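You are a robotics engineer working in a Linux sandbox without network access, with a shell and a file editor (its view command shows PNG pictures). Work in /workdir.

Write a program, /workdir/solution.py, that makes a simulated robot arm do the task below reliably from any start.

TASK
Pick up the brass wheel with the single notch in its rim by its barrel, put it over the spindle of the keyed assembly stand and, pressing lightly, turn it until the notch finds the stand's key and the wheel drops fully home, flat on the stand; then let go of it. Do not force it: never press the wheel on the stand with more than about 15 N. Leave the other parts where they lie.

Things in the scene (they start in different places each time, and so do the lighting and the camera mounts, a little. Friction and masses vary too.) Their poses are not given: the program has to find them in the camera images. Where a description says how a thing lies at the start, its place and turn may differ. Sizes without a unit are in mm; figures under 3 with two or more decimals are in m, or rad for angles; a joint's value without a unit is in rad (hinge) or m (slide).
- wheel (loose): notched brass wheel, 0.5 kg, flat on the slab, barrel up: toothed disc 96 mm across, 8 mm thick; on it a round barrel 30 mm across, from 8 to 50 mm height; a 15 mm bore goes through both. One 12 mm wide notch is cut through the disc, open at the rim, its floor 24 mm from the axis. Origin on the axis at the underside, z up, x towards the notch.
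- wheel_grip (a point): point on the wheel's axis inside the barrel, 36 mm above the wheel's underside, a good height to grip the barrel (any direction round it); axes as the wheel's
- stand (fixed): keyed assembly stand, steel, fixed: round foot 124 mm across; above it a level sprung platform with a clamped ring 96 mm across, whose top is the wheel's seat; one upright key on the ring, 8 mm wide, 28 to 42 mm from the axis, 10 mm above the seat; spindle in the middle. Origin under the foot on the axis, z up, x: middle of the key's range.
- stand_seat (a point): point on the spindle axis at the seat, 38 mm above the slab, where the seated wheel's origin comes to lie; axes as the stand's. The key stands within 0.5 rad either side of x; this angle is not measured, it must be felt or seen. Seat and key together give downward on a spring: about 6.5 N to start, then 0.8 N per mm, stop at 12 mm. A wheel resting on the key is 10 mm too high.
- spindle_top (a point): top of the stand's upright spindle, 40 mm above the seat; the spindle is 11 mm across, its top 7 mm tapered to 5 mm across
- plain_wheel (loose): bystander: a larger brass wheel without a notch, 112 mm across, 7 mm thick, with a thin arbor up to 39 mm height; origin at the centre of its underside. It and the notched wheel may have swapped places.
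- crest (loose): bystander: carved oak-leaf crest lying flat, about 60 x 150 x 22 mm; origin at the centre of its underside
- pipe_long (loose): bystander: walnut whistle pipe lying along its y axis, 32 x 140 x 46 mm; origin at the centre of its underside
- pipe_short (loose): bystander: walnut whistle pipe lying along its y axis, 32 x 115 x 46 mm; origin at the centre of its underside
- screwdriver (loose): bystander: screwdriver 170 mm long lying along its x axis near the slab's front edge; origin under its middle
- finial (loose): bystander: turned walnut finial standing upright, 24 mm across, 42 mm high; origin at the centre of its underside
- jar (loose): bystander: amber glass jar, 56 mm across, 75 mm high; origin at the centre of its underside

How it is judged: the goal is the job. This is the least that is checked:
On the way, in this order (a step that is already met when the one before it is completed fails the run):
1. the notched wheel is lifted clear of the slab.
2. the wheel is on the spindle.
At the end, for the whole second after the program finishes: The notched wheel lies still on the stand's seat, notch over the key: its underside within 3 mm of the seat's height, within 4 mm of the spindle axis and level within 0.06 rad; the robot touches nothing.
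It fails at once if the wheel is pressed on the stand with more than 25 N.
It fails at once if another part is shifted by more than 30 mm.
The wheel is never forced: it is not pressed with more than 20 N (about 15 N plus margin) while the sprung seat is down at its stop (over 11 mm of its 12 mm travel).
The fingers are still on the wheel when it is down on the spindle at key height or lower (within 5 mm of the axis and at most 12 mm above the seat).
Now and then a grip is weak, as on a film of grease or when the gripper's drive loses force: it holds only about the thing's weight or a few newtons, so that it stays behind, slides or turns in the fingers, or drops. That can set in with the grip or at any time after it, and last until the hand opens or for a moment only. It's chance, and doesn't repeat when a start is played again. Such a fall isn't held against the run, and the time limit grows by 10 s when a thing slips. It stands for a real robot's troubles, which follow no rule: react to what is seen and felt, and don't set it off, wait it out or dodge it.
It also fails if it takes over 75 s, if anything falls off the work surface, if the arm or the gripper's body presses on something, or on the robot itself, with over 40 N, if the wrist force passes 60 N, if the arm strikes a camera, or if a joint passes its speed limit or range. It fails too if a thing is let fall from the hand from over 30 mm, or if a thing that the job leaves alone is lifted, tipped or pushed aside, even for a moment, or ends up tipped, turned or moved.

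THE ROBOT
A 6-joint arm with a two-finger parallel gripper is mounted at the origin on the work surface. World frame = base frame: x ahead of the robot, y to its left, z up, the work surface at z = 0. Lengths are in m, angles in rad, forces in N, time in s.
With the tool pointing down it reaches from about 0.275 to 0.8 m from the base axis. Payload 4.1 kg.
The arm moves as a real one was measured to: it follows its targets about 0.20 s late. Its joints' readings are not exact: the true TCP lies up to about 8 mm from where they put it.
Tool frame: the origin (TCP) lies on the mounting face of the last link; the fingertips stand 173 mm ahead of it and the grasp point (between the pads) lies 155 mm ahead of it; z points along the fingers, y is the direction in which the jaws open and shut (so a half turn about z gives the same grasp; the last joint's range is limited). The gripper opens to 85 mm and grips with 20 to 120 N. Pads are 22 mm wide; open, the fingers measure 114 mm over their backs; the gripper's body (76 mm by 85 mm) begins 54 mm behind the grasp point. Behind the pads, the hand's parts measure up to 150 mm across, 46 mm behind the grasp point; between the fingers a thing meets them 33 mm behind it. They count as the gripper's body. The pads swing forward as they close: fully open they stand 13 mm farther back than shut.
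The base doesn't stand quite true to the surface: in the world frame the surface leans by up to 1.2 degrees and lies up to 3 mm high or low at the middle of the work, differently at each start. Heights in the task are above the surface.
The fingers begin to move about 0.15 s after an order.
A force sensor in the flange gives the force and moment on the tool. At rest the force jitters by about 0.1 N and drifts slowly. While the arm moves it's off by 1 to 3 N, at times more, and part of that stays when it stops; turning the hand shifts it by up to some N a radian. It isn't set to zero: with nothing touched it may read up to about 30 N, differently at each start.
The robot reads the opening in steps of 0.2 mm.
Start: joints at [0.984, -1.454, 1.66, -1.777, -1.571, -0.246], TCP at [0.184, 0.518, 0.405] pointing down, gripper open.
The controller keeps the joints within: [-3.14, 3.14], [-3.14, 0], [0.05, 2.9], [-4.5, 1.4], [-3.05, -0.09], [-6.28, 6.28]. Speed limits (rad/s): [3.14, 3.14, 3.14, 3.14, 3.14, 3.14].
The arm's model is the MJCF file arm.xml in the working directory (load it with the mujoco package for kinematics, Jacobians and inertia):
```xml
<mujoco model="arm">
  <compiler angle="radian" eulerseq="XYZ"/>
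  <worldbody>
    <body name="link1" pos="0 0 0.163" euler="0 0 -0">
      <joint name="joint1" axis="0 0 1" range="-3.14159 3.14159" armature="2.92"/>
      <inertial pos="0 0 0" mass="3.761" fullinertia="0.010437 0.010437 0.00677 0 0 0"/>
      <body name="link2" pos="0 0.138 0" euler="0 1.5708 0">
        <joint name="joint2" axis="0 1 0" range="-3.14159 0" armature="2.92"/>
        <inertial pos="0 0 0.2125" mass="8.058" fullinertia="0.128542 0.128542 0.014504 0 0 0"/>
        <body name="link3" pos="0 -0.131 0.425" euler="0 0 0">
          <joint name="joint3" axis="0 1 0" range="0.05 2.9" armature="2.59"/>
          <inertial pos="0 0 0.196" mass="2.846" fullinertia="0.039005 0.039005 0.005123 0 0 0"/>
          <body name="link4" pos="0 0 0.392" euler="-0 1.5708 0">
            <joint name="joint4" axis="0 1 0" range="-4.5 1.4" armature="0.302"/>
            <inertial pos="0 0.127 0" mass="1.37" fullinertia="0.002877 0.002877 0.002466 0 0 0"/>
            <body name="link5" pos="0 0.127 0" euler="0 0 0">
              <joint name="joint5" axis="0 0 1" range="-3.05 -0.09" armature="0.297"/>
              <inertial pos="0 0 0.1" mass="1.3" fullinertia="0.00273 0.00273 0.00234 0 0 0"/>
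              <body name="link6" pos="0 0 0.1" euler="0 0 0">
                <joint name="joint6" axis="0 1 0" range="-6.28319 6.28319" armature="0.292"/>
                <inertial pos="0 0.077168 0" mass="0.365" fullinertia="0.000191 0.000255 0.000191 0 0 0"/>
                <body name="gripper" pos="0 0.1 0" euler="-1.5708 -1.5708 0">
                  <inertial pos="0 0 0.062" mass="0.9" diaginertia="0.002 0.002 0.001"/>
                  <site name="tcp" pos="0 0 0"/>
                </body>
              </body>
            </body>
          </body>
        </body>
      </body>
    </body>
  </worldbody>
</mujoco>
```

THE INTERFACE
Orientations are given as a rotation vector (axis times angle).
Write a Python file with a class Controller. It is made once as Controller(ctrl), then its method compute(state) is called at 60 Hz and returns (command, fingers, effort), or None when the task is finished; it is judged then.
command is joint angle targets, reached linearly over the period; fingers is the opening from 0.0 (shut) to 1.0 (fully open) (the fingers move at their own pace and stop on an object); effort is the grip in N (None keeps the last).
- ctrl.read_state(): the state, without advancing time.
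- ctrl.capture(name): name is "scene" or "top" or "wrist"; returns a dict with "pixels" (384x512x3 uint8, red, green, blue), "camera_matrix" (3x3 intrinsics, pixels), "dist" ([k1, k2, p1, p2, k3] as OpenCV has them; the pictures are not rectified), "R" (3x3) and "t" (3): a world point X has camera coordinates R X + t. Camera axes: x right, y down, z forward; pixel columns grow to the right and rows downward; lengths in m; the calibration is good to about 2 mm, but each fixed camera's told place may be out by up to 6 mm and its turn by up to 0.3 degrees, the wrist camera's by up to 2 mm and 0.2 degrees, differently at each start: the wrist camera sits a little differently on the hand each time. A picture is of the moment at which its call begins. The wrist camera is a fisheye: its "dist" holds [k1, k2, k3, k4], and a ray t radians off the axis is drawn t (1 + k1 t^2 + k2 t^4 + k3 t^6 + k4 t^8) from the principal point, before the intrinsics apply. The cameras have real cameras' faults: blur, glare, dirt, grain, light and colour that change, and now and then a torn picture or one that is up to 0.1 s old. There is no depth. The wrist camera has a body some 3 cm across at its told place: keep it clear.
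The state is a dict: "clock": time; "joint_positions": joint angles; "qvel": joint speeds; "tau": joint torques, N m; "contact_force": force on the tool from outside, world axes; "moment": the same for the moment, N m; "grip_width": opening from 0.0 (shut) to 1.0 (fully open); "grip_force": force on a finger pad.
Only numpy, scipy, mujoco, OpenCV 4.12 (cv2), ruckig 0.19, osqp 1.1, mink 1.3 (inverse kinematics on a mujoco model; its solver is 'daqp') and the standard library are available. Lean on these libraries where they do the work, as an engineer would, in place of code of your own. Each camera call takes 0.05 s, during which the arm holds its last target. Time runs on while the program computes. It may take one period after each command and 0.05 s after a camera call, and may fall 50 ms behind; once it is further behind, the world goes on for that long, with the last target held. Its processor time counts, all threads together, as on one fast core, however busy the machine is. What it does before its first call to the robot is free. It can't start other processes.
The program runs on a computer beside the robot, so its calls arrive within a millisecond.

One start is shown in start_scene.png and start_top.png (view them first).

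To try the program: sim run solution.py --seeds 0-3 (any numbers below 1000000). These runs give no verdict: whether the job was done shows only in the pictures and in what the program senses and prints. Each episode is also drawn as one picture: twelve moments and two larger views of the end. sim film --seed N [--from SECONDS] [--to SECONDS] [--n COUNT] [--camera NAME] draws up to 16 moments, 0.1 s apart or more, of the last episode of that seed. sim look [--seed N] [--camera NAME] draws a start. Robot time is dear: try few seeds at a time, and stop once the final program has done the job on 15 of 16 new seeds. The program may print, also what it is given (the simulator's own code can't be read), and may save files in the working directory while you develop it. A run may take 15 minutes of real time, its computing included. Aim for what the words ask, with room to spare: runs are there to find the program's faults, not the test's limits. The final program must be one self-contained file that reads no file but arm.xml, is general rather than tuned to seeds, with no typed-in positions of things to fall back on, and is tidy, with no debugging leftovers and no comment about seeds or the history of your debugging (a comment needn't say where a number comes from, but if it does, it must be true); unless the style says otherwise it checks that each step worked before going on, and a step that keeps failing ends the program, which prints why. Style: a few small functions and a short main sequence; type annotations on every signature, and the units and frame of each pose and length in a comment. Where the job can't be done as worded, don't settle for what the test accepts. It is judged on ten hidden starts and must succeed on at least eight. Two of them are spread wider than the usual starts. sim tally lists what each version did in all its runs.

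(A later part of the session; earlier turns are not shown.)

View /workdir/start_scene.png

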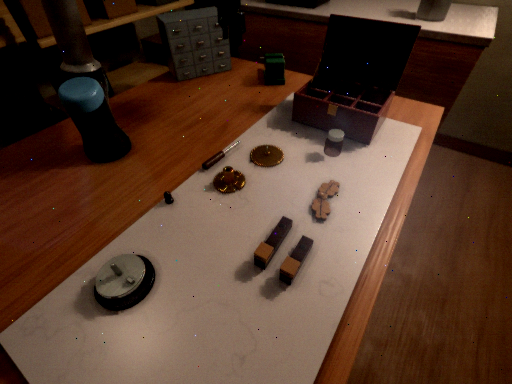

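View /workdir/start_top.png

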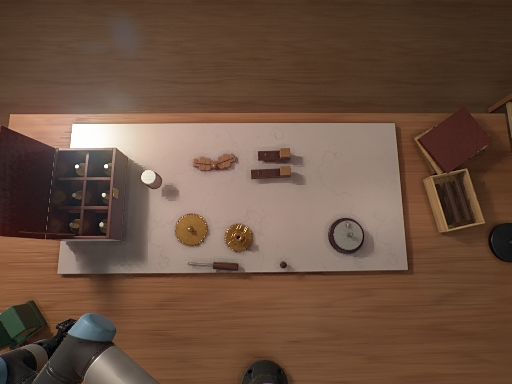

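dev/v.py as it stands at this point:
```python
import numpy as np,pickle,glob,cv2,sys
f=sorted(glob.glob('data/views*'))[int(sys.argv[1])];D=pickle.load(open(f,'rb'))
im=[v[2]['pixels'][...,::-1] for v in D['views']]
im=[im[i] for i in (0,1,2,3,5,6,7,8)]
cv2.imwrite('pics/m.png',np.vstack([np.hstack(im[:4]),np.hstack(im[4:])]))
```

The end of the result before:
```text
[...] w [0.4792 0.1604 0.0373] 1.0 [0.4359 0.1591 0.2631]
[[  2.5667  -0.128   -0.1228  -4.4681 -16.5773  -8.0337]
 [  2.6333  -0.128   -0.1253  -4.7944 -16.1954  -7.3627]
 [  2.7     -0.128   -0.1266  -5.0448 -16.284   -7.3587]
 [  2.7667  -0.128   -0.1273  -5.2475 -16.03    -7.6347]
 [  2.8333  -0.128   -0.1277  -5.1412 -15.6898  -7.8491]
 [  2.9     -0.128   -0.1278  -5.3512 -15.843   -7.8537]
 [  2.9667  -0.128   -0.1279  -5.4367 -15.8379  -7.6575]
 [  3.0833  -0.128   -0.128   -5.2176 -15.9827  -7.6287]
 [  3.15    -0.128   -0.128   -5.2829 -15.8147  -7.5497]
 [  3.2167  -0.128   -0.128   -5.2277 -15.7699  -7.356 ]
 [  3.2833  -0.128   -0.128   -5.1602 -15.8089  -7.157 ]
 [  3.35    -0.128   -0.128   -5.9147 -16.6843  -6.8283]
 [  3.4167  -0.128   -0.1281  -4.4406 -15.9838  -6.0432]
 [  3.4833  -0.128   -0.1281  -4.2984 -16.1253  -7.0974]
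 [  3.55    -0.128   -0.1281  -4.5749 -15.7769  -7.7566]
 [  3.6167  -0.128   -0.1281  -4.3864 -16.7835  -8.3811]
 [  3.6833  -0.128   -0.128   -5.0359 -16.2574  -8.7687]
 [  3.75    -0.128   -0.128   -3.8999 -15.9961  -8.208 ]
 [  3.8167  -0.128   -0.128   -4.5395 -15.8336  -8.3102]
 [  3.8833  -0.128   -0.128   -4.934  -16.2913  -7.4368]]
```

```bash
cd /workdir; cat > solution.py <<'E'
"""Seat the notched brass wheel on the keyed stand.

Lengths are in m, angles in rad, forces in N and times in s. Points are in the world frame.
A pose is [x, y, z, yaw]: for the hand, its grasp point and the heading of its camera side,
fingers down; for the wheel, the middle of its underside and the heading of its notch; for the
stand, the middle of its seat and the heading of its key.
"""
from __future__ import annotations

from collections.abc import Callable, Generator
from typing import Any, TypeVar

import cv2
import mink
import mujoco
import numpy as np
import ruckig
from scipy.ndimage import gaussian_filter
from scipy.optimize import least_squares

T = TypeVar("T")
Array = np.ndarray
Command = tuple[Array, float, float]
Motion = Generator[Command, dict, T]
Feature = Callable[[Array], Array]

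DT = 1 / 60
GRASP_REACH = 0.155
FULL_OPENING = 0.085
GRIP_EFFORT = 70.0

DISC_RADIUS = 0.0465
DISC_THICKNESS = 0.008
PLAIN_RADIUS = 0.055
BARREL_WIDTH = 0.030
GRIP_HEIGHT = 0.036
FOOT_RADIUS = 0.062
RING_RADIUS = 0.048
SEAT_HEIGHT = 0.038
KEY_HEIGHT = 0.010
SPINDLE_HEIGHT = 0.040

PRESS = 7.0
KEY_LEAD = 0.2


class StepFailed(Exception):
    """A step did not have the effect it should have had."""


def up(dz: float) -> Array:
    return np.array([0.0, 0.0, dz, 0.0])


def heading(yaw: Array | float) -> Array:
    return np.stack([np.cos(yaw), np.sin(yaw), np.zeros_like(yaw)], -1)


def wrap(angle: float) -> float:
    return (angle + np.pi) % (2 * np.pi) - np.pi


def turned(vector: Array, yaw: float) -> Array:
    return vector[0] * heading(yaw) + vector[1] * heading(yaw + np.pi / 2) + [0, 0, vector[2]]


class View:
    def __init__(self, ctrl: Any, camera: str) -> None:
        shots = [ctrl.capture(camera) for _ in range(3)]
        self.pixels = np.median([s["pixels"] for s in shots], axis=0).astype(np.float32)
        shot = shots[-1]
        self.lens = cv2.fisheye if camera == "wrist" else cv2
        self.calibration = (cv2.Rodrigues(shot["R"])[0], shot["t"], shot["camera_matrix"],
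                            np.array(shot["dist"], float))
        self.origin = -shot["R"].T @ shot["t"]

    def colours(self, points: Array) -> Array:
        uv = self.lens.projectPoints(points.reshape(1, -1, 3), *self.calibration)[0]
        uv = uv.reshape(*points.shape[:2], 2).astype(np.float32)
        return cv2.remap(self.pixels, uv, None, cv2.INTER_LINEAR, borderMode=cv2.BORDER_REPLICATE)


def brightness(rgb: Array) -> Array:
    return np.log(rgb.mean(-1) + 8)


def darkness(rgb: Array) -> Array:
    return -brightness(rgb)


def brassiness(rgb: Array) -> Array:
    return (rgb[..., :2].mean(-1) - rgb[..., 2]) / (rgb.mean(-1) + 20)


CELL = 0.002


def level_grid(centre: Array, reach_x: float, reach_y: float) -> Array:
    x, y = np.meshgrid(np.arange(-reach_x, reach_x, CELL), np.arange(-reach_y, reach_y, CELL), indexing="ij")
    return centre + np.stack([x, y, np.zeros_like(x)], -1)


def disc_scores(image: Array, radius: float) -> Array:
    slope = np.array(np.gradient(cv2.GaussianBlur(image, (0, 0), 1.0)))
    slope /= np.hypot(*slope) + 0.03
    half = int(radius / CELL) + 4
    offset = np.mgrid[-half:half + 1, -half:half + 1]
    distance = np.hypot(*offset) + 1e-9
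    ring = np.exp(-(distance - radius / CELL) ** 2)
    return -sum(cv2.filter2D(s, -1, ring * o / distance) for s, o in zip(slope, offset)) / ring.sum()


def best_points(grid: Array, scores: Array, count: int) -> list[Array]:
    points = []
    for _ in range(count):
        points.append(grid.reshape(-1, 3)[scores.argmax()])
        scores = np.where(np.linalg.norm(grid - points[-1], axis=-1) < 0.05, -np.inf, scores)
    return points


def search_disc(view: View, near: Array, heights: Array, radius: float, feature: Feature) -> Array:
    grids = np.array([level_grid(np.r_[near[:2], z], 0.1, 0.1) for z in heights])
    scores = np.array([disc_scores(feature(view.colours(g)), radius) for g in grids])
    return best_points(grids, scores, 1)[0]


def fit_disc(view: View, centre: Array, radius: float, thickness: float, feature: Feature,
             angles: Array) -> tuple[Array, float]:
    def misses(c: Array, rays: Array) -> Array:
        cuts = [view.origin + rays * (c[2] - h - view.origin[2]) / rays[:, 2:] for h in (0, thickness)]
        return np.linalg.norm((np.array(cuts) - c)[..., :2], axis=-1).min(0) - radius

    for span in (0.008, 0.005, 0.004):
        points = centre + heading(angles)[:, None] * (radius + np.arange(-span, span, 0.0002))[:, None]
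        slope = gaussian_filter(feature(view.colours(points)), (2.5, 4), order=(0, 1), mode="nearest")
        rays = points[np.arange(len(angles)), slope.argmin(1)] - view.origin
        fit = least_squares(misses, centre, args=(rays,), loss="cauchy", f_scale=0.0005, x_scale=0.001)
        centre = fit.x
    return centre, float(np.mean(np.abs(fit.fun) < 0.0012))


ROUND = np.linspace(-np.pi, np.pi, 240, endpoint=False)


def radial_patches(view: View, centre: Array, angles: Array, along: Array, across: Array) -> Array:
    points = (centre + heading(angles)[:, None, None] * along[:, None, None]
              + heading(angles + np.pi / 2)[:, None, None] * across[:, None])
    return view.colours(points.reshape(len(angles), -1, 3)).reshape(*points.shape)


def find_notch(view: View, disc_top: Array, angles: Array) -> tuple[float, float]:
    across = np.arange(-0.011, 0.0111, 0.001)
    brass = brassiness(radial_patches(view, disc_top, angles, np.arange(0.030, 0.043, 0.002), across)).mean(1)
    gap = np.abs(across) < 0.0065
    contrast = gaussian_filter(brass[:, ~gap].mean(1) - brass[:, gap].mean(1), 1, mode="nearest")
    return angles[contrast.argmax()], contrast.max()


def key_scores(view: View, seat: Array, angles: Array) -> Array:
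    along, across = np.arange(24, 47) / 1000, np.arange(-7, 8) / 1000
    patch = brightness(radial_patches(view, seat + [0, 0, KEY_HEIGHT], angles, along, across))
    sides = np.abs(np.gradient(patch[:, 6:17].mean(1), axis=1))
    ends = np.abs(np.gradient(patch[:, :, 5:10].mean(2), axis=1))
    edges = [sides[:, 2:5].mean(1), sides[:, 10:13].mean(1), ends[:, 2:6].max(1), ends[:, 17:20].max(1)]
    return np.prod(edges, axis=0) ** 0.25


class Arm:
    def __init__(self, ctrl: Any) -> None:
        model = mujoco.MjModel.from_xml_path("arm.xml")
        self.ctrl = ctrl
        self.state = ctrl.read_state()
        self.measured = mink.Configuration(model)
        self.commanded = mink.Configuration(model, np.array(self.state["joint_positions"]))
        self.task = mink.FrameTask("tcp", "site", position_cost=1.0, orientation_cost=1.0)
        self.target = np.zeros(4)
        self.target = self.pose()
        self.opening = FULL_OPENING
        self.force = np.array(self.state["contact_force"])
        self.bias = np.zeros(3)
        camera = ctrl.capture("wrist")
        self.camera_offset = turned(-camera["R"].T @ camera["t"] - self.target[:3], -self.target[3])

    def pose(self) -> Array:
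        self.measured.update(np.array(self.state["joint_positions"]))
        tcp = self.measured.get_transform_frame_to_world("tcp", "site").as_matrix()
        yaw = self.target[3] + wrap(np.arctan2(tcp[1, 0], tcp[0, 0]) - self.target[3])
        return np.r_[tcp[:3, 3] + GRASP_REACH * tcp[:3, 2], yaw]

    def load(self) -> Array:
        return self.force - self.bias

    def width(self) -> float:
        return self.state["grip_width"] * FULL_OPENING

    def step(self, target: Array) -> Motion[None]:
        self.target = np.array(target)
        rotation = mink.SO3.from_z_radians(target[3]) @ mink.SO3.from_x_radians(np.pi)
        self.task.set_target(mink.SE3.from_rotation_and_translation(rotation, self.target[:3] + [0, 0, GRASP_REACH]))
        for _ in range(2):
            self.commanded.integrate_inplace(mink.solve_ik(self.commanded, [self.task], DT, "daqp", damping=1e-8), DT)
        self.state = yield self.commanded.q, self.opening / FULL_OPENING, GRIP_EFFORT
        self.force += 0.35 * (self.state["contact_force"] - self.force)

    def wait(self, duration: float) -> Motion[None]:
        for _ in range(round(duration / DT)):
            yield from self.step(self.target)

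    def move(self, goal: Array, speed: float = 0.35, settle: float = 0.5) -> Motion[None]:
        request, path = ruckig.InputParameter(4), ruckig.Trajectory(4)
        request.current_position, request.target_position = list(self.target), list(goal)
        request.max_velocity = [speed] * 3 + [1.8]
        request.max_acceleration = [0.8] * 3 + [4.0]
        request.max_jerk = [5.0] * 3 + [25.0]
        request.synchronization = ruckig.Synchronization.Phase
        ruckig.Ruckig(4).calculate(request, path)
        for t in np.arange(DT, path.duration + DT, DT):
            yield from self.step(path.at_time(min(t, path.duration))[0])
        yield from self.wait(settle)

    def tare(self) -> Motion[None]:
        readings = []
        for _ in range(12):
            yield from self.step(self.target)
            readings.append(self.state["contact_force"])
        self.bias = np.mean(readings, axis=0)

    def look_down_on(self, point: Array, distance: float, yaw: float) -> Motion[View]:
        yield from self.move(np.r_[point[:3] + [0, 0, distance] - turned(self.camera_offset, yaw), yaw])
        return View(self.ctrl, "wrist")


def log(arm: Arm, *a: Any) -> None:
    np.set_printoptions(precision=4, suppress=True, linewidth=160)
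    print(f"{arm.state['clock']:.1f}", *a)


FINE = np.arange(-np.pi, np.pi, 0.01)


def locate_stand(arm: Arm, top: View) -> Motion[Array]:
    grid = level_grid(np.array([0.55, 0.0, SEAT_HEIGHT]), 0.3, 0.6)
    colours = top.colours(grid)
    scores = disc_scores(darkness(colours), FOOT_RADIUS) - disc_scores(brassiness(colours), PLAIN_RADIUS).clip(0)
    for guess in best_points(grid, scores, 3):
        view = yield from arm.look_down_on(guess, 0.28, np.arctan2(guess[1], guess[0]))
        seat = search_disc(view, guess, SEAT_HEIGHT + np.arange(-0.01, 0.07, 0.01), RING_RADIUS, brightness)
        seat, support = fit_disc(view, seat, RING_RADIUS, 0, brightness, ROUND)
        log(arm, "stand", guess, seat, support)
        if support < 0.6:
            continue
        keys = key_scores(view, seat, FINE)
        view = yield from arm.look_down_on(seat, 0.195, FINE[keys.argmax()] - KEY_LEAD / 2)
        seat, support = fit_disc(view, seat, RING_RADIUS, 0, brightness, ROUND)
        k2 = key_scores(view, seat, FINE)
        log(arm, "stand", seat, support, FINE[keys.argmax()], FINE[k2.argmax()])
        keys += k2
        if support >= 0.6:
            return np.r_[seat, FINE[keys.argmax()]]
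    raise StepFailed("the stand was not found")


def locate_wheel(arm: Arm, overview: View, stand: Array) -> Motion[Array]:
    level = stand[2] - SEAT_HEIGHT + DISC_THICKNESS
    grid = level_grid(np.array([0.55, 0.0, level]), 0.3, 0.6)
    brass = brassiness(overview.colours(grid))
    scores = disc_scores(brass, DISC_RADIUS) - 0.5 * cv2.dilate(disc_scores(brass, PLAIN_RADIUS), np.ones((3, 3))).clip(0)
    for guess in best_points(grid, scores, 3):
        view = yield from arm.look_down_on(guess, 0.25, arm.target[3])
        disc = search_disc(view, guess, level + np.arange(-0.01, 0.011, 0.01), DISC_RADIUS, brassiness)
        disc, support = fit_disc(view, disc, DISC_RADIUS, DISC_THICKNESS, brassiness, ROUND)
        notch, contrast = find_notch(view, disc, FINE)
        log(arm, "wheel", guess, disc, support, notch, contrast)
        if support < 0.5 or contrast < 0.1:
            continue
        view = yield from arm.look_down_on(disc + 0.02 * heading(notch), 0.21, notch)
        disc, support = fit_disc(view, disc, DISC_RADIUS, DISC_THICKNESS, brassiness, ROUND)
        notch, contrast = find_notch(view, disc, notch + FINE / 4)
        log(arm, "wheel", disc, support, notch, contrast)
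        return np.r_[disc - [0, 0, DISC_THICKNESS], notch]
    raise StepFailed("the notched wheel was not found")


def held_wheel(arm: Arm) -> Array:
    view, hand = View(arm.ctrl, "wrist"), arm.pose()
    disc = hand[:3] + [0, 0, DISC_THICKNESS - GRIP_HEIGHT]
    disc, support = fit_disc(view, disc, DISC_RADIUS, DISC_THICKNESS, brassiness, hand[3] + ROUND[55:186])
    notch, contrast = find_notch(view, disc, hand[3] + FINE / 3)
    wheel = np.r_[disc - [0, 0, DISC_THICKNESS], notch]
    log(arm, "held", turned((wheel - hand)[:3], -hand[3]), round(notch - hand[3], 3), support, round(contrast, 2), wheel, arm.width(), arm.load())
    return wheel


def pick(arm: Arm, wheel: Array) -> Motion[None]:
    arm.opening = 0.06
    yield from arm.move(wheel + up(GRIP_HEIGHT + 0.045), settle=0.1)
    yield from arm.move(wheel + up(GRIP_HEIGHT), speed=0.1, settle=0.3)
    yield from arm.tare()
    arm.opening = 0.0
    yield from arm.wait(0.9)
    held_wheel(arm)
    yield from arm.move(arm.target + up(0.02), speed=0.1)
    held_wheel(arm)


def give_way(arm: Arm) -> Array:
    side = arm.load()[:2]
    size = np.linalg.norm(side)
    return np.r_[side / max(size, 1e-6) * min(max(size - 4.0, 0.0) * 0.0004, 0.003) * DT, 0, 0]


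def press(arm: Arm, floor: float, speed: float) -> Motion[bool]:
    while arm.target[2] > floor:
        if arm.load()[2] > 5.0:
            return True
        yielding = give_way(arm)
        yield from arm.step(arm.target + yielding + up(-speed * DT * (not yielding.any())))
    return False


def turn(arm: Arm, limit: float) -> Motion[bool]:
    while arm.target[3] < limit:
        if arm.load()[2] < 3.0:
            return True
        yield from arm.step(arm.target + give_way(arm) + [0, 0, 0, 0.15 * DT])
    return False


def assemble(arm: Arm) -> Motion[None]:
    top = View(arm.ctrl, "top")
    stand = yield from locate_stand(arm, top)
    yield from arm.move(arm.target + up(0.02), settle=0)
    wheel = yield from locate_wheel(arm, top, stand)
    yield from pick(arm, wheel)
    carry = stand[2] + SPINDLE_HEIGHT + 0.025 + GRIP_HEIGHT
    yield from arm.move(np.r_[arm.target[:2], carry, arm.target[3]], settle=0)
    yield from arm.move(np.r_[stand[:2], carry, stand[3] - KEY_LEAD])
    offset = arm.pose() - held_wheel(arm)
    seated = stand + offset
    yield from arm.move(seated + [0, 0, SPINDLE_HEIGHT + 0.005, -KEY_LEAD], speed=0.1, settle=0.3)
    yield from arm.tare()
    r = yield from press(arm, seated[2] + SPINDLE_HEIGHT - 0.012, 0.007)
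    log(arm, "tip", r, arm.load())
    r = yield from press(arm, seated[2] + KEY_HEIGHT + 0.006, 0.015)
    r = yield from press(arm, seated[2] - 0.003, 0.007)
    log(arm, "key", r, arm.load(), arm.pose() - seated)
    yield from arm.wait(0.4)
    held_wheel(arm)
    r = yield from turn(arm, seated[3] + 0.4)
    log(arm, "turn", r, arm.load(), arm.pose() - seated)
    yield from arm.move(np.r_[arm.target[:3], arm.pose()[3] + 0.035], settle=0.2)
    r = yield from press(arm, seated[2] - 0.006, 0.007)
    log(arm, "seat", r, arm.load(), arm.pose() - seated)
    yield from arm.wait(0.4)
    held_wheel(arm)
    arm.opening = 0.06
    yield from arm.wait(0.7)
    held_wheel(arm)
    yield from arm.move(arm.target + up(0.05), speed=0.1, settle=0)
    view = yield from arm.look_down_on(stand, 0.22, arm.target[3])
    disc, support = fit_disc(view, stand[:3] + [0, 0, DISC_THICKNESS], DISC_RADIUS, DISC_THICKNESS, brassiness, ROUND)
    log(arm, "end", disc - stand[:3], support, find_notch(view, disc, FINE), stand[3])


class Controller:
    def __init__(self, ctrl: Any) -> None:
        self.job = assemble(Arm(ctrl))
        self.started = False

    def compute(self, state: dict) -> Command | None:
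        try:
            message, self.started = (state if self.started else None), True
            return self.job.send(message)
        except StopIteration:
            return None
        except StepFailed as failure:
            print(f"Stopped: {failure}")
            return None
E
cat > dev/tail.py <<'E'

import pickle as _p, time as _t
_C=Controller
class _Spy:
    def __init__(s,c): s.c=c;s.shots=[]
    def read_state(s): return s.c.read_state()
    def capture(s,n):
        r=s.c.capture(n);s.shots.append((n,s.c.read_state()['clock'],r));return r
_ai=Arm.__init__
def _init(s,c):
    _ai(s,c);Controller.arm=s
Arm.__init__=_init
class Controller:
    def __init__(s,ctrl):
        s.spy=_Spy(ctrl);s.c=_C(s.spy);s.log=[];s.f=f'/workdir/data/run_{_t.time_ns()}.pkl';s.saved=False
    def save(s):
        _p.dump({'shots':s.spy.shots,'log':np.array(s.log)},open(s.f,'wb'));print(s.f)
    def compute(s,st):
        try: r=s.c.compute(st)
        except Exception: s.save();raise
        a=s.arm
        s.log.append(np.r_[st['clock'],a.target,a.pose(),st['contact_force']-a.bias,st['moment'],st['grip_width']*85,st['grip_force']])
        if r is None: s.save()
        return r
E
cat > dev/run.sh <<'E'
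#!/bin/bash
cd /workdir; cat solution.py dev/tail.py > dev/rec.py; sim run dev/rec.py --seeds $1 | tee dev/last.txt
awk '/^seed [0-9]+:/{s=$2+0} /data\/run_/{print $1, s}' dev/last.txt | while read f s; do mv $f data/s$s.pkl; done
E
chmod +x dev/run.sh
cat > dev/t0.py <<'E'
import sys;sys.path.insert(0,'.')
from solution import *
import pickle,glob
np.set_printoptions(precision=4,suppress=True,linewidth=160)
class F:
    def __init__(s,c): s.c=c
    def capture(s,n): return s.c
for f in sorted(glob.glob('data/views*')):
    D=pickle.load(open(f,'rb'))
    for n,p,c in D['views']:
        v=View(F(c),'wrist')
        if n=='s':
            s=search_disc(v,D['s'],SEAT_HEIGHT + np.arange(-0.01, 0.07, 0.01), RING_RADIUS, brightness);s2,q=fit_disc(v,s,RING_RADIUS,0,brightness,ROUND)
            k=key_scores(v,s2,FINE);print(s,s2,q,FINE[k.argmax()],k.max(),k[abs(FINE-FINE[k.argmax()])>.3].max())
        else:
            s=search_disc(v,D['w'],[.027,.037,.047],DISC_RADIUS,brassiness);s2,q=fit_disc(v,s,DISC_RADIUS,.008,brassiness,ROUND);print(s,s2,q,find_notch(v,s2,FINE))
E
python dev/t0.py
```

```text
[ 0.584 -0.302  0.058] [ 0.5845 -0.302   0.0684] 1.0 -0.06159265358985877 0.110645495 0.045236412
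[ 0.584 -0.302  0.058] [ 0.5849 -0.3018  0.0653] 1.0 -0.09159265358985813 0.12014035 0.04126256
[ 0.588 -0.302  0.058] [ 0.5866 -0.3018  0.0614] 0.8666666666666667 -0.09159265358985813 0.15811718 0.043775287
[ 0.584 -0.302  0.058] [ 0.5844 -0.3017  0.0649] 1.0 -0.09159265358985813 0.111826606 0.065780185
[ 0.586 -0.302  0.058] [ 0.5846 -0.3014  0.0648] 1.0 -0.05159265358985898 0.12110009 0.059796065
[0.504 0.074 0.037] [0.5045 0.0735 0.0375] 0.8333333333333334 (np.float64(-1.0015926535898387), np.float32(0.34019363))
[0.504 0.072 0.037] [0.5046 0.0731 0.0389] 0.8125 (np.float64(-0.991592653589839), np.float32(0.33834422))
[0.506 0.074 0.037] [0.5057 0.0732 0.0371] 0.9208333333333333 (np.float64(-1.0015926535898387), np.float32(0.29146087))
[0.506 0.072 0.037] [0.5057 0.0716 0.0387] 0.9625 (np.float64(-1.0015926535898387), np.float32(0.3338059))
[0.506 0.074 0.037] [0.5066 0.0732 0.039 ] 0.9541666666666667 (np.float64(-1.0215926535898383), np.float32(0.31712893))
[ 0.632 -0.134  0.058] [ 0.633  -0.1346  0.0671] 1.0 0.17840734641013611 0.15086891 0.035661478
[ 0.632 -0.134  0.058] [ 0.6331 -0.1344  0.0657] 1.0 0.17840734641013611 0.18403788 0.057498414
[ 0.634 -0.134  0.058] [ 0.6352 -0.1341  0.065 ] 0.9625 0.16840734641013633 0.1285017 0.042879492
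[ 0.63  -0.136  0.058] [ 0.6309 -0.136   0.0638] 1.0 0.15840734641013654 0.15423252 0.041250214
[ 0.634 -0.136  0.058] [ 0.6326 -0.1375  0.064 ] 1.0 0.17840734641013611 0.14952584 0.04059588
[0.478 0.164 0.037] [0.4776 0.1641 0.0376] 0.925 (np.float64(0.7884073464101231), np.float32(0.3361939))
[0.478 0.164 0.037] [0.4778 0.1638 0.0376] 0.9958333333333333 (np.float64(0.7884073464101231), np.float32(0.34103003))
[0.48  0.164 0.037] [0.4785 0.1638 0.0351] 0.975 (np.float64(0.7884073464101231), np.float32(0.33938122))
[0.476 0.16  0.037] [0.4769 0.1607 0.0368] 0.9541666666666667 (np.float64(0.7984073464101229), np.float32(0.356429))
[0.48  0.16  0.037] [0.4792 0.1604 0.0372] 0.9916666666666667 (np.float64(0.7984073464101229), np.float32(0.33500192))
```

```bash
cd /workdir; dev/run.sh 0-2
```

```text
seed 0: ran (31.67 s, 0.53 s of it while the program computed)
  peaks (forces smoothed over 0.04 s; joint_speed as a share of its limit): {'wrist_N': 6.84, 'joint_speed': 0.49}
  printed:
    3.7 stand [ 0.582 -0.296  0.038] [ 0.5835 -0.3015  0.0688] 1.0
    5.2 stand [ 0.5832 -0.3023  0.0662] 1.0 -0.09159265358985813 -0.05159265358985898
    8.2 wheel [0.502  0.074  0.0362] [0.5041 0.0734 0.0394] 0.9125 -1.0115926535898385 0.35109097
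    10.0 wheel [0.5048 0.0743 0.0405] 0.975 -1.0069908169873036 0.35572216
    13.1 held [ 0.0016  0.0002 -0.0378] 0.003 0.9083969465648855 0.33 [ 0.5061  0.0731  0.0311 -1.0042] 0.028391393442622953 [-0.4274  0.1837  3.9328]
    14.3 held [ 0.0016  0.0002 -0.0389] -0.001 0.9923664122137404 0.33 [ 0.5056  0.0731  0.0493 -1.0075] 0.028391393442622953 [-1.1043  0.559  -4.1523]
    17.4 held [ 0.0011  0.0003 -0.0403] -0.004 0.9923664122137404 0.42 [ 0.5842 -0.3022  0.1265 -0.2556] 0.028391393442622953 [ 2.5799  6.6861 -4.2589]
    21.0 tip False [-0.017   0.4269  0.0058]
    23.2 key True [-1.1317  0.7191  5.102 ] [-0.      0.      0.0069 -0.2   ]
    23.6 held [ 0.0019  0.0001 -0.0391] 0.003 0.9694656488549618 0.4 [ 0.584  -0.3027  0.0734 -0.2449] 0.028391393442622953 [-1.453   0.9912  7.4343]
    24.9 turn True [-0.6579  1.3195  2.9223] [ 0.     -0.0001  0.0058 -0.0629]
    26.7 seat True [-1.3448  2.4     5.47  ] [-0.     -0.     -0.0028 -0.028 ]
    27.1 held [ 0.0021 -0.0002 -0.0358] 0.013 0.8625954198473282 0.39 [ 0.5842 -0.3027  0.0669 -0.0628] 0.028391393442622953 [-1.3693  2.4248  7.3487]
    27.9 held [ 0.0021 -0.0004 -0.0354] 0.016 0.8778625954198473 0.39 [ 0.5841 -0.3028  0.0669 -0.0595] 0.06002751756440281 [-0.3747  1.6075  4.5463]
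    30.2 end [-0.0004 -0.0009  0.0154] 0.9666666666666667 (np.float64(-0.07159265358985856), np.float32(0.38806528)) -0.05159265358985898
    /workdir/data/run_1799213887715121829.pkl
seed 1: stopped at 17.32 s: the force at the wrist passed 60 N (17.32 s, 0.53 s of it while the program computed)
  peaks (forces smoothed over 0.04 s; joint_speed as a share of its limit): {'wrist_N': 65.04, 'joint_speed': 0.46}
  printed:
    3.3 stand [ 0.62  -0.124  0.038] [ 0.6321 -0.1348  0.0673] 1.0
    4.8 stand [ 0.6319 -0.1356  0.0647] 1.0 0.15840734641013654 0.16840734641013633
    7.5 wheel [0.468  0.168  0.0347] [0.4771 0.1632 0.0383] 0.9541666666666667 0.7884073464101231 0.3314542
    9.3 wheel [0.4771 0.1613 0.0372] 0.975 0.793009183012658 0.3786654
    12.4 held [ 0.0014  0.0017 -0.0377] -0.007 0.9694656488549618 0.37 [0.4771 0.1635 0.0279 0.7858] 0.028553629976580796 [ 0.4724 -0.1035  4.2911]
    13.6 held [ 0.0013  0.0018 -0.0378] -0.007 0.9694656488549618 0.39 [0.4765 0.1635 0.047  0.7858] 0.028553629976580796 [-0.1162  0.5958 -5.4294]
    16.5 held [0.0431 0.0351 0.123 ] -0.631 0.7709923664122137 0.1 [ 0.6762 -0.1022  0.2882 -0.6719] 0.028553629976580796 [-5.8571  1.7211 -5.4567]
seed 2: ran (32.64 s, 0.47 s of it while the program computed)
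  peaks (forces smoothed over 0.04 s; joint_speed as a share of its limit): {'wrist_N': 7.49, 'joint_speed': 0.6}
  printed:
    3.5 stand [ 0.544 -0.174  0.038] [ 0.5429 -0.1792  0.0641] 1.0
    4.9 stand [ 0.5427 -0.1793  0.0618] 1.0 -0.24159265358985493 -0.21159265358985557
    8.0 wheel [0.626  0.238  0.0318] [0.6236 0.2409 0.0386] 0.9458333333333333 2.0284073464100967 0.30652052
    10.7 wheel [0.6267 0.2386 0.0375] 1.0 2.0305091830126316 0.34118783
    13.7 held [ 0.0018 -0.0008 -0.0367] -0.007 0.9770992366412213 0.26 [0.6269 0.2406 0.0293 2.0233] 0.028553629976580796 [-0.6138  0.0508  3.3635]
    14.9 held [ 0.0021 -0.0005 -0.0367] -0.007 1.0 0.28 [0.6259 0.2407 0.0482 2.0233] 0.028553629976580796 [ 0.2652  0.7652 -6.3065]
    18.4 held [ 0.0019 -0.0006 -0.0377] 0.003 0.9847328244274809 0.38 [ 0.5439 -0.1805  0.1246 -0.4385] 0.028553629976580796 [-3.0151 -1.5731 -5.08  ]
    21.9 tip False [ 0.1521 -0.8486  0.2675]
    24.0 key True [-1.1992  0.1899  5.4246] [-0.0001  0.0001  0.0082 -0.2   ]
    24.4 held [ 0.0027 -0.0005 -0.0362] -0.001 1.0 0.42 [ 0.5434 -0.1794  0.0705 -0.4449] 0.028553629976580796 [-1.3396  0.5174  8.1216]
    25.9 turn True [ 0.7268 -1.203   2.0909] [-0.0001 -0.      0.007  -0.0204]
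    27.7 seat True [-0.7254 -0.8851  5.1416] [-0.0001  0.0001 -0.0011  0.0146]
    28.1 held [ 0.0028 -0.0004 -0.0331] 0.016 0.8549618320610687 0.36 [ 0.5438 -0.1789  0.0644 -0.2137] 0.028553629976580796 [-1.1477 -0.1793  7.6655]
    28.9 held [ 0.0028 -0.0001 -0.0325] 0.009 0.8396946564885496 0.36 [ 0.5439 -0.1786  0.0649 -0.2204] 0.06002751756440281 [ 0.5209 -0.6697  5.7435]
    31.2 end [-0.0004 -0.0001  0.015 ] 1.0 (np.float64(-0.23159265358985515), np.float32(0.34697258)) -0.24159265358985493
    /workdir/data/run_1799213887490092048.pkl
seed 0 drawn, picture: /workdir/pics/film_21_0.png
seed 1 drawn, picture: /workdir/pics/film_21_1.png
seed 2 drawn, picture: /workdir/pics/film_21_2.png
3 run
```

```bash
cd /workdir; cat > dev/shots.py <<'E'
import pickle,sys,cv2,numpy as np
rows=[]
for s in sys.argv[1:]:
    D=pickle.load(open(f'data/s{s}.pkl','rb'));sh=[x for x in D['shots'] if x[0]=='wrist'][1:][2::3]
    im=[]
    for n,t,c in sh:
        i=cv2.resize(np.ascontiguousarray(c['pixels'][40:360,110:430,::-1]),(400,400),interpolation=cv2.INTER_CUBIC);cv2.putText(i,f'{s} {t:.1f}',(5,20),0,.6,(0,255,0),2);im.append(i)
    im+=[im[0]*0]*(-len(im)%5)
    rows+=[np.hstack(im[i:i+5]) for i in range(0,len(im),5)]
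cv2.imwrite('pics/m.png',np.vstack(rows))
E
python dev/shots.py 0; sim film --seed 1 --from 15 --to 17.3 --n 8 --camera wrist
```

View /workdir/pics/m.png

View /workdir/pics/film_21_1.png

```text
picture: /workdir/pics/part_0_1.png
```

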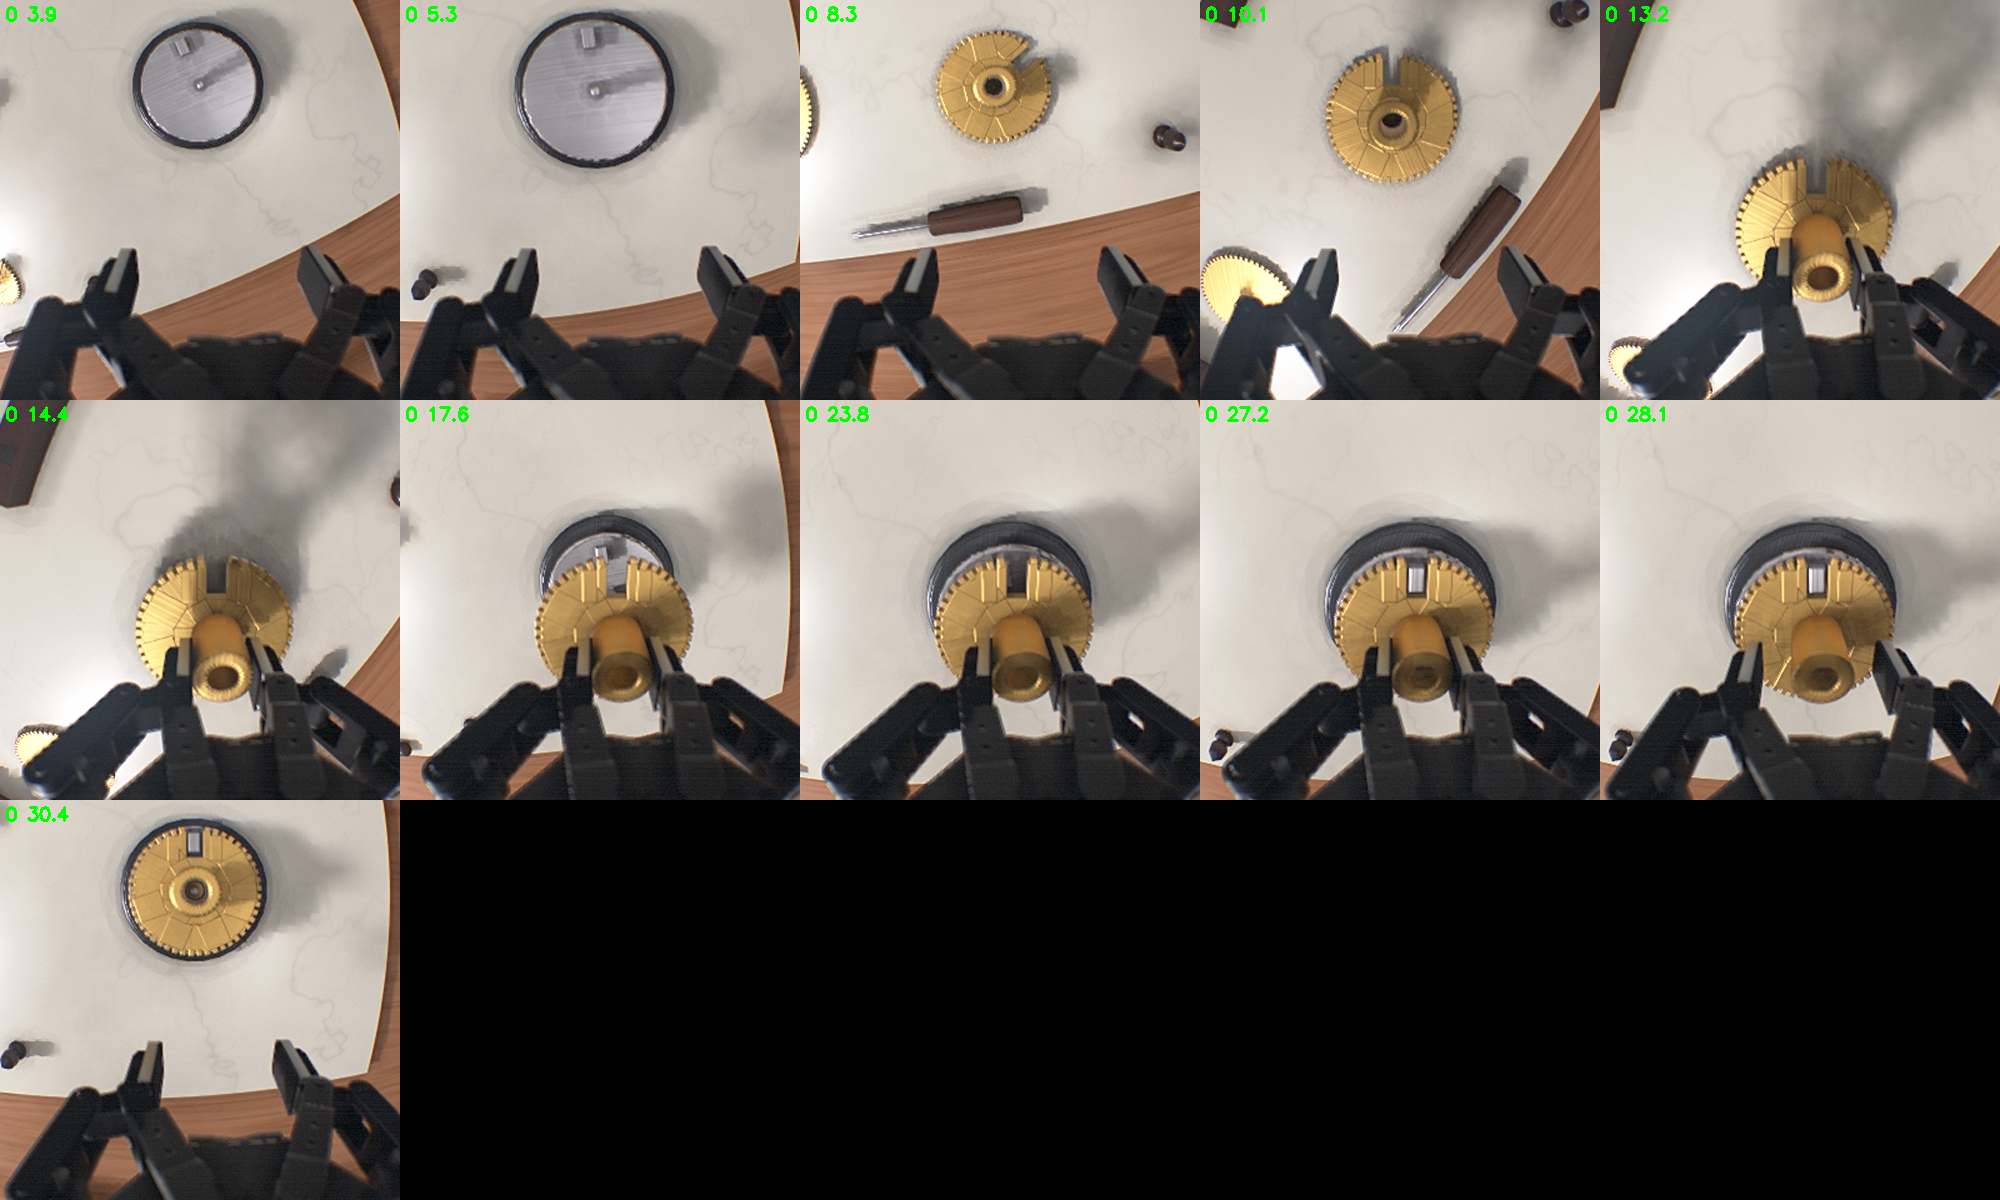

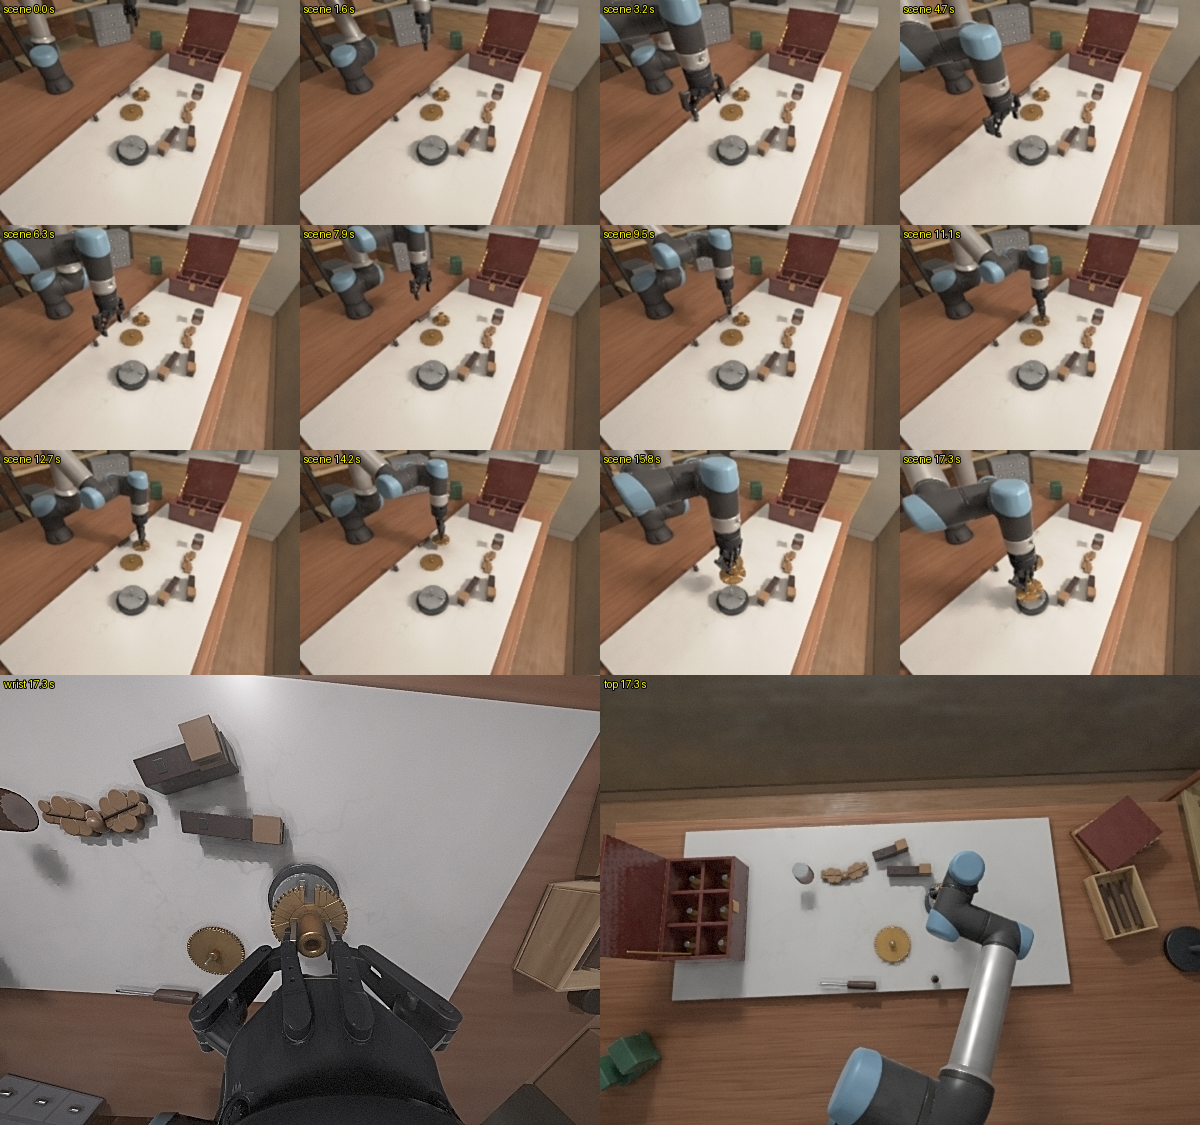

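```bash
cd /workdir; cat > dev/t1.py <<'E'
import sys;sys.path.insert(0,'.')
from solution import *
import pickle,glob
from scipy.ndimage import minimum_filter1d,maximum_filter1d
np.set_printoptions(precision=1,suppress=True,linewidth=200)
class F:
    def __init__(s,c): s.c=list(c)
    def capture(s,n): return s.c.pop(0)
def views(s):
    D=pickle.load(open(f'data/s{s}.pkl','rb'));sh=[x for x in D['shots'] if x[0]=='wrist'][1:];L=D['log']
    for i in range(0,len(sh),3):
        t=sh[i][1];yield t,View(F([x[2] for x in sh[i:i+3]]),'wrist'),L[np.searchsorted(L[:,0],t)-1,5:9]
if __name__=='__main__':
  ims=[]
  for s in (0,2):
    V=list(views(s))
    for t,v,h in V[3:]:
        if t==V[3][0]: c=np.r_[V[4][2][:3]]-[0,0,.028]
        elif t==V[-1][0]: c=V[-2][2][:3]-[0,0,.026]
        else: c=h[:3]-[0,0,.028]
        ang=h[3]+(ROUND if t in(V[3][0],V[-1][0]) else ROUND[55:186])
        c0,_=fit_disc(v,c,DISC_RADIUS,.008,brassiness,ang)
        out=[]
        gb=lambda x:x[...,1]-x[...,2]
        for feat,R in ((brassiness,.0465),(gb,.0465),(lambda x:gb(x)/(x.mean(-1)+20),.0465),(lambda x:minimum_filter1d(gb(x),5,0),.045),(lambda x:maximum_filter1d(gb(x),5,0),.048),(lambda x:gaussian_filter(gb(x),(0,8),mode='nearest'),.0465)):
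            x,q=fit_disc(v,c0,R,.008,feat,ang);out.append(f'{turned(x-c,-h[3])*1000} {q:.2f}')
        print(s,round(t),*out,sep=' |')
        a=h[3]+np.linspace(-1.9,1.9,500);P=c0+heading(a)[None]*np.linspace(.056,.036,80)[:,None,None]
        ims.append(v.colours(P)[...,::-1])
  cv2.imwrite('pics/m.png',np.hstack([np.vstack(ims[:8]),np.vstack(ims[8:])]).repeat(2,0).repeat(2,1))
E
python dev/t1.py
```

View /workdir/pics/m.png

```text
0 |10 |[-0.1 -0.2 -0.3] 0.97 |[-0.4 -0.1 -0.4] 0.97 |[-0.3 -0.2 -1. ] 0.97 |[-1.1  0.  -6.3] 0.97 |[-1.  -0.  -6.2] 1.00 |[-0.8 -0.  -3.7] 0.97
0 |13 |[ 1.6  0.2 -1.8] 0.91 |[ 1.3  0.1 -1.3] 0.89 |[ 1.4  0.2 -2.2] 0.92 |[-0.6 -0.7 -1.2] 0.71 |[-1.1 -0.2 -5.6] 0.95 |[ 0.9 -0.1 -1.9] 0.89
0 |14 |[ 1.6  0.2 -2.8] 0.98 |[ 1.7  0.1 -3.1] 0.93 |[ 1.4  0.2 -3.3] 1.00 |[-0.  -1.1  1.3] 0.62 |[-0.7 -0.2 -7.6] 0.92 |[ 1.4 -0.1 -2.3] 0.88
0 |17 |[ 1.1  0.2 -4.3] 0.99 |[ 1.1  0.7 -2.5] 0.95 |[ 0.9  0.3 -4.5] 0.98 |[-0.6  0.1 -1.3] 0.80 |[-1.4  0.3 -6.4] 0.99 |[ 0.4  0.5 -4.1] 0.95
0 |24 |[ 1.9  0.1 -3.1] 0.92 |[2.  0.2 1. ] 0.82 |[ 1.8  0.1 -3. ] 0.95 |[ 4.  0. -3.] 0.63 |[-0.7 -0.1 -4. ] 0.90 |[ 1.3  0.1 -1.8] 0.92
0 |27 |[ 2.1 -0.2  0.2] 0.85 |[1.9 0.2 1. ] 0.89 |[ 1.9 -0.1  0.2] 0.86 |[-0.3  0.1 -0.4] 0.75 |[-0.6 -0.1 -3.4] 0.91 |[ 1.4 -0.1  0. ] 0.89
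0 |28 |[ 2.1 -0.4  0.6] 0.87 |[ 2.  -0.   1.6] 0.89 |[ 1.9 -0.3  0.5] 0.89 |[ 2.7 -0.5 13. ] 0.73 |[-0.5 -0.4 -2.7] 0.92 |[ 1.5 -0.3  0.9] 0.87
0 |30 |[ 0.8 -0.9  5.2] 0.97 |[ 0.6 -0.8  1.7] 0.97 |[ 0.6 -0.9  4.3] 0.95 |[ 0.2 -0.8 -7.4] 0.99 |[ 0.5 -0.9 -4.9] 1.00 |[ 0.8 -0.9  0. ] 0.96
2 |11 |[ 0.1  0.3 -0.6] 0.99 |[ 0.1  0.3 -0.6] 0.88 |[-0.   0.3 -1. ] 0.98 |[-0.2  0.  -5.1] 0.97 |[-0.4  0.1 -6. ] 1.00 |[ 0.   0.2 -3.7] 1.00
2 |14 |[ 1.7 -0.8 -0.9] 0.98 |[ 1.7 -0.8 -0.9] 0.98 |[ 1.6 -0.8 -1. ] 0.98 |[-0.2 -1.8 -1.2] 0.81 |[-0.7 -1.3 -4.7] 1.00 |[ 1. -1. -2.] 0.96
2 |15 |[ 2.1 -0.5 -0.7] 1.00 |[ 2.  -0.6 -0.8] 0.98 |[ 1.8 -0.5 -1. ] 1.00 |[-0.1 -1.6 -1.3] 0.77 |[-0.4 -1.1 -4.8] 1.00 |[ 1.5 -0.7 -1.6] 0.98
2 |18 |[ 1.9 -0.7 -1.7] 0.98 |[ 1.6 -0.3 -0.1] 0.94 |[ 1.6 -0.6 -1.8] 0.98 |[-0.2 -0.9 -0. ] 0.80 |[-0.8 -0.7 -4.1] 1.00 |[ 0.8 -0.6 -2.8] 1.00
2 |24 |[ 2.7 -0.5 -0.2] 0.99 |[ 2.2 -0.4  1. ] 0.95 |[ 2.3 -0.5 -0.4] 0.99 |[-0.  -0.9  1.2] 0.76 |[-0.4 -0.9 -2.8] 0.98 |[ 1.5 -0.7 -1.3] 0.98
2 |28 |[ 2.8 -0.4  3. ] 0.85 |[ 2.3 -0.3  2.6] 0.93 |[ 2.5 -0.5  2.8] 0.85 |[-0.1 -0.7  1.4] 0.79 |[-0.3 -0.7 -2.3] 1.00 |[ 1.6 -0.6  0.8] 0.96
2 |29 |[ 2.8 -0.1  3.4] 0.83 |[ 2.3 -0.   3.1] 0.89 |[ 2.5 -0.1  3.2] 0.83 |[-0.1 -0.3  0.6] 0.89 |[-0.3 -0.4 -1.6] 0.94 |[ 1.7 -0.3  1.7] 0.86
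2 |31 |[ 1.4 -1.2  5.4] 1.00 |[ 1.1 -1.2  3. ] 1.00 |[ 1.1 -1.2  4.6] 1.00 |[ 0.6 -1.1 -5.2] 0.99 |[ 1.1 -1.2 -3.4] 1.00 |[ 1.3 -1.1  1. ] 0.97
[ WARN:0@1.588] global loadsave.cpp:1063 imwrite_ Unsupported depth image for selected encoder is fallbacked to CV_8U.
```

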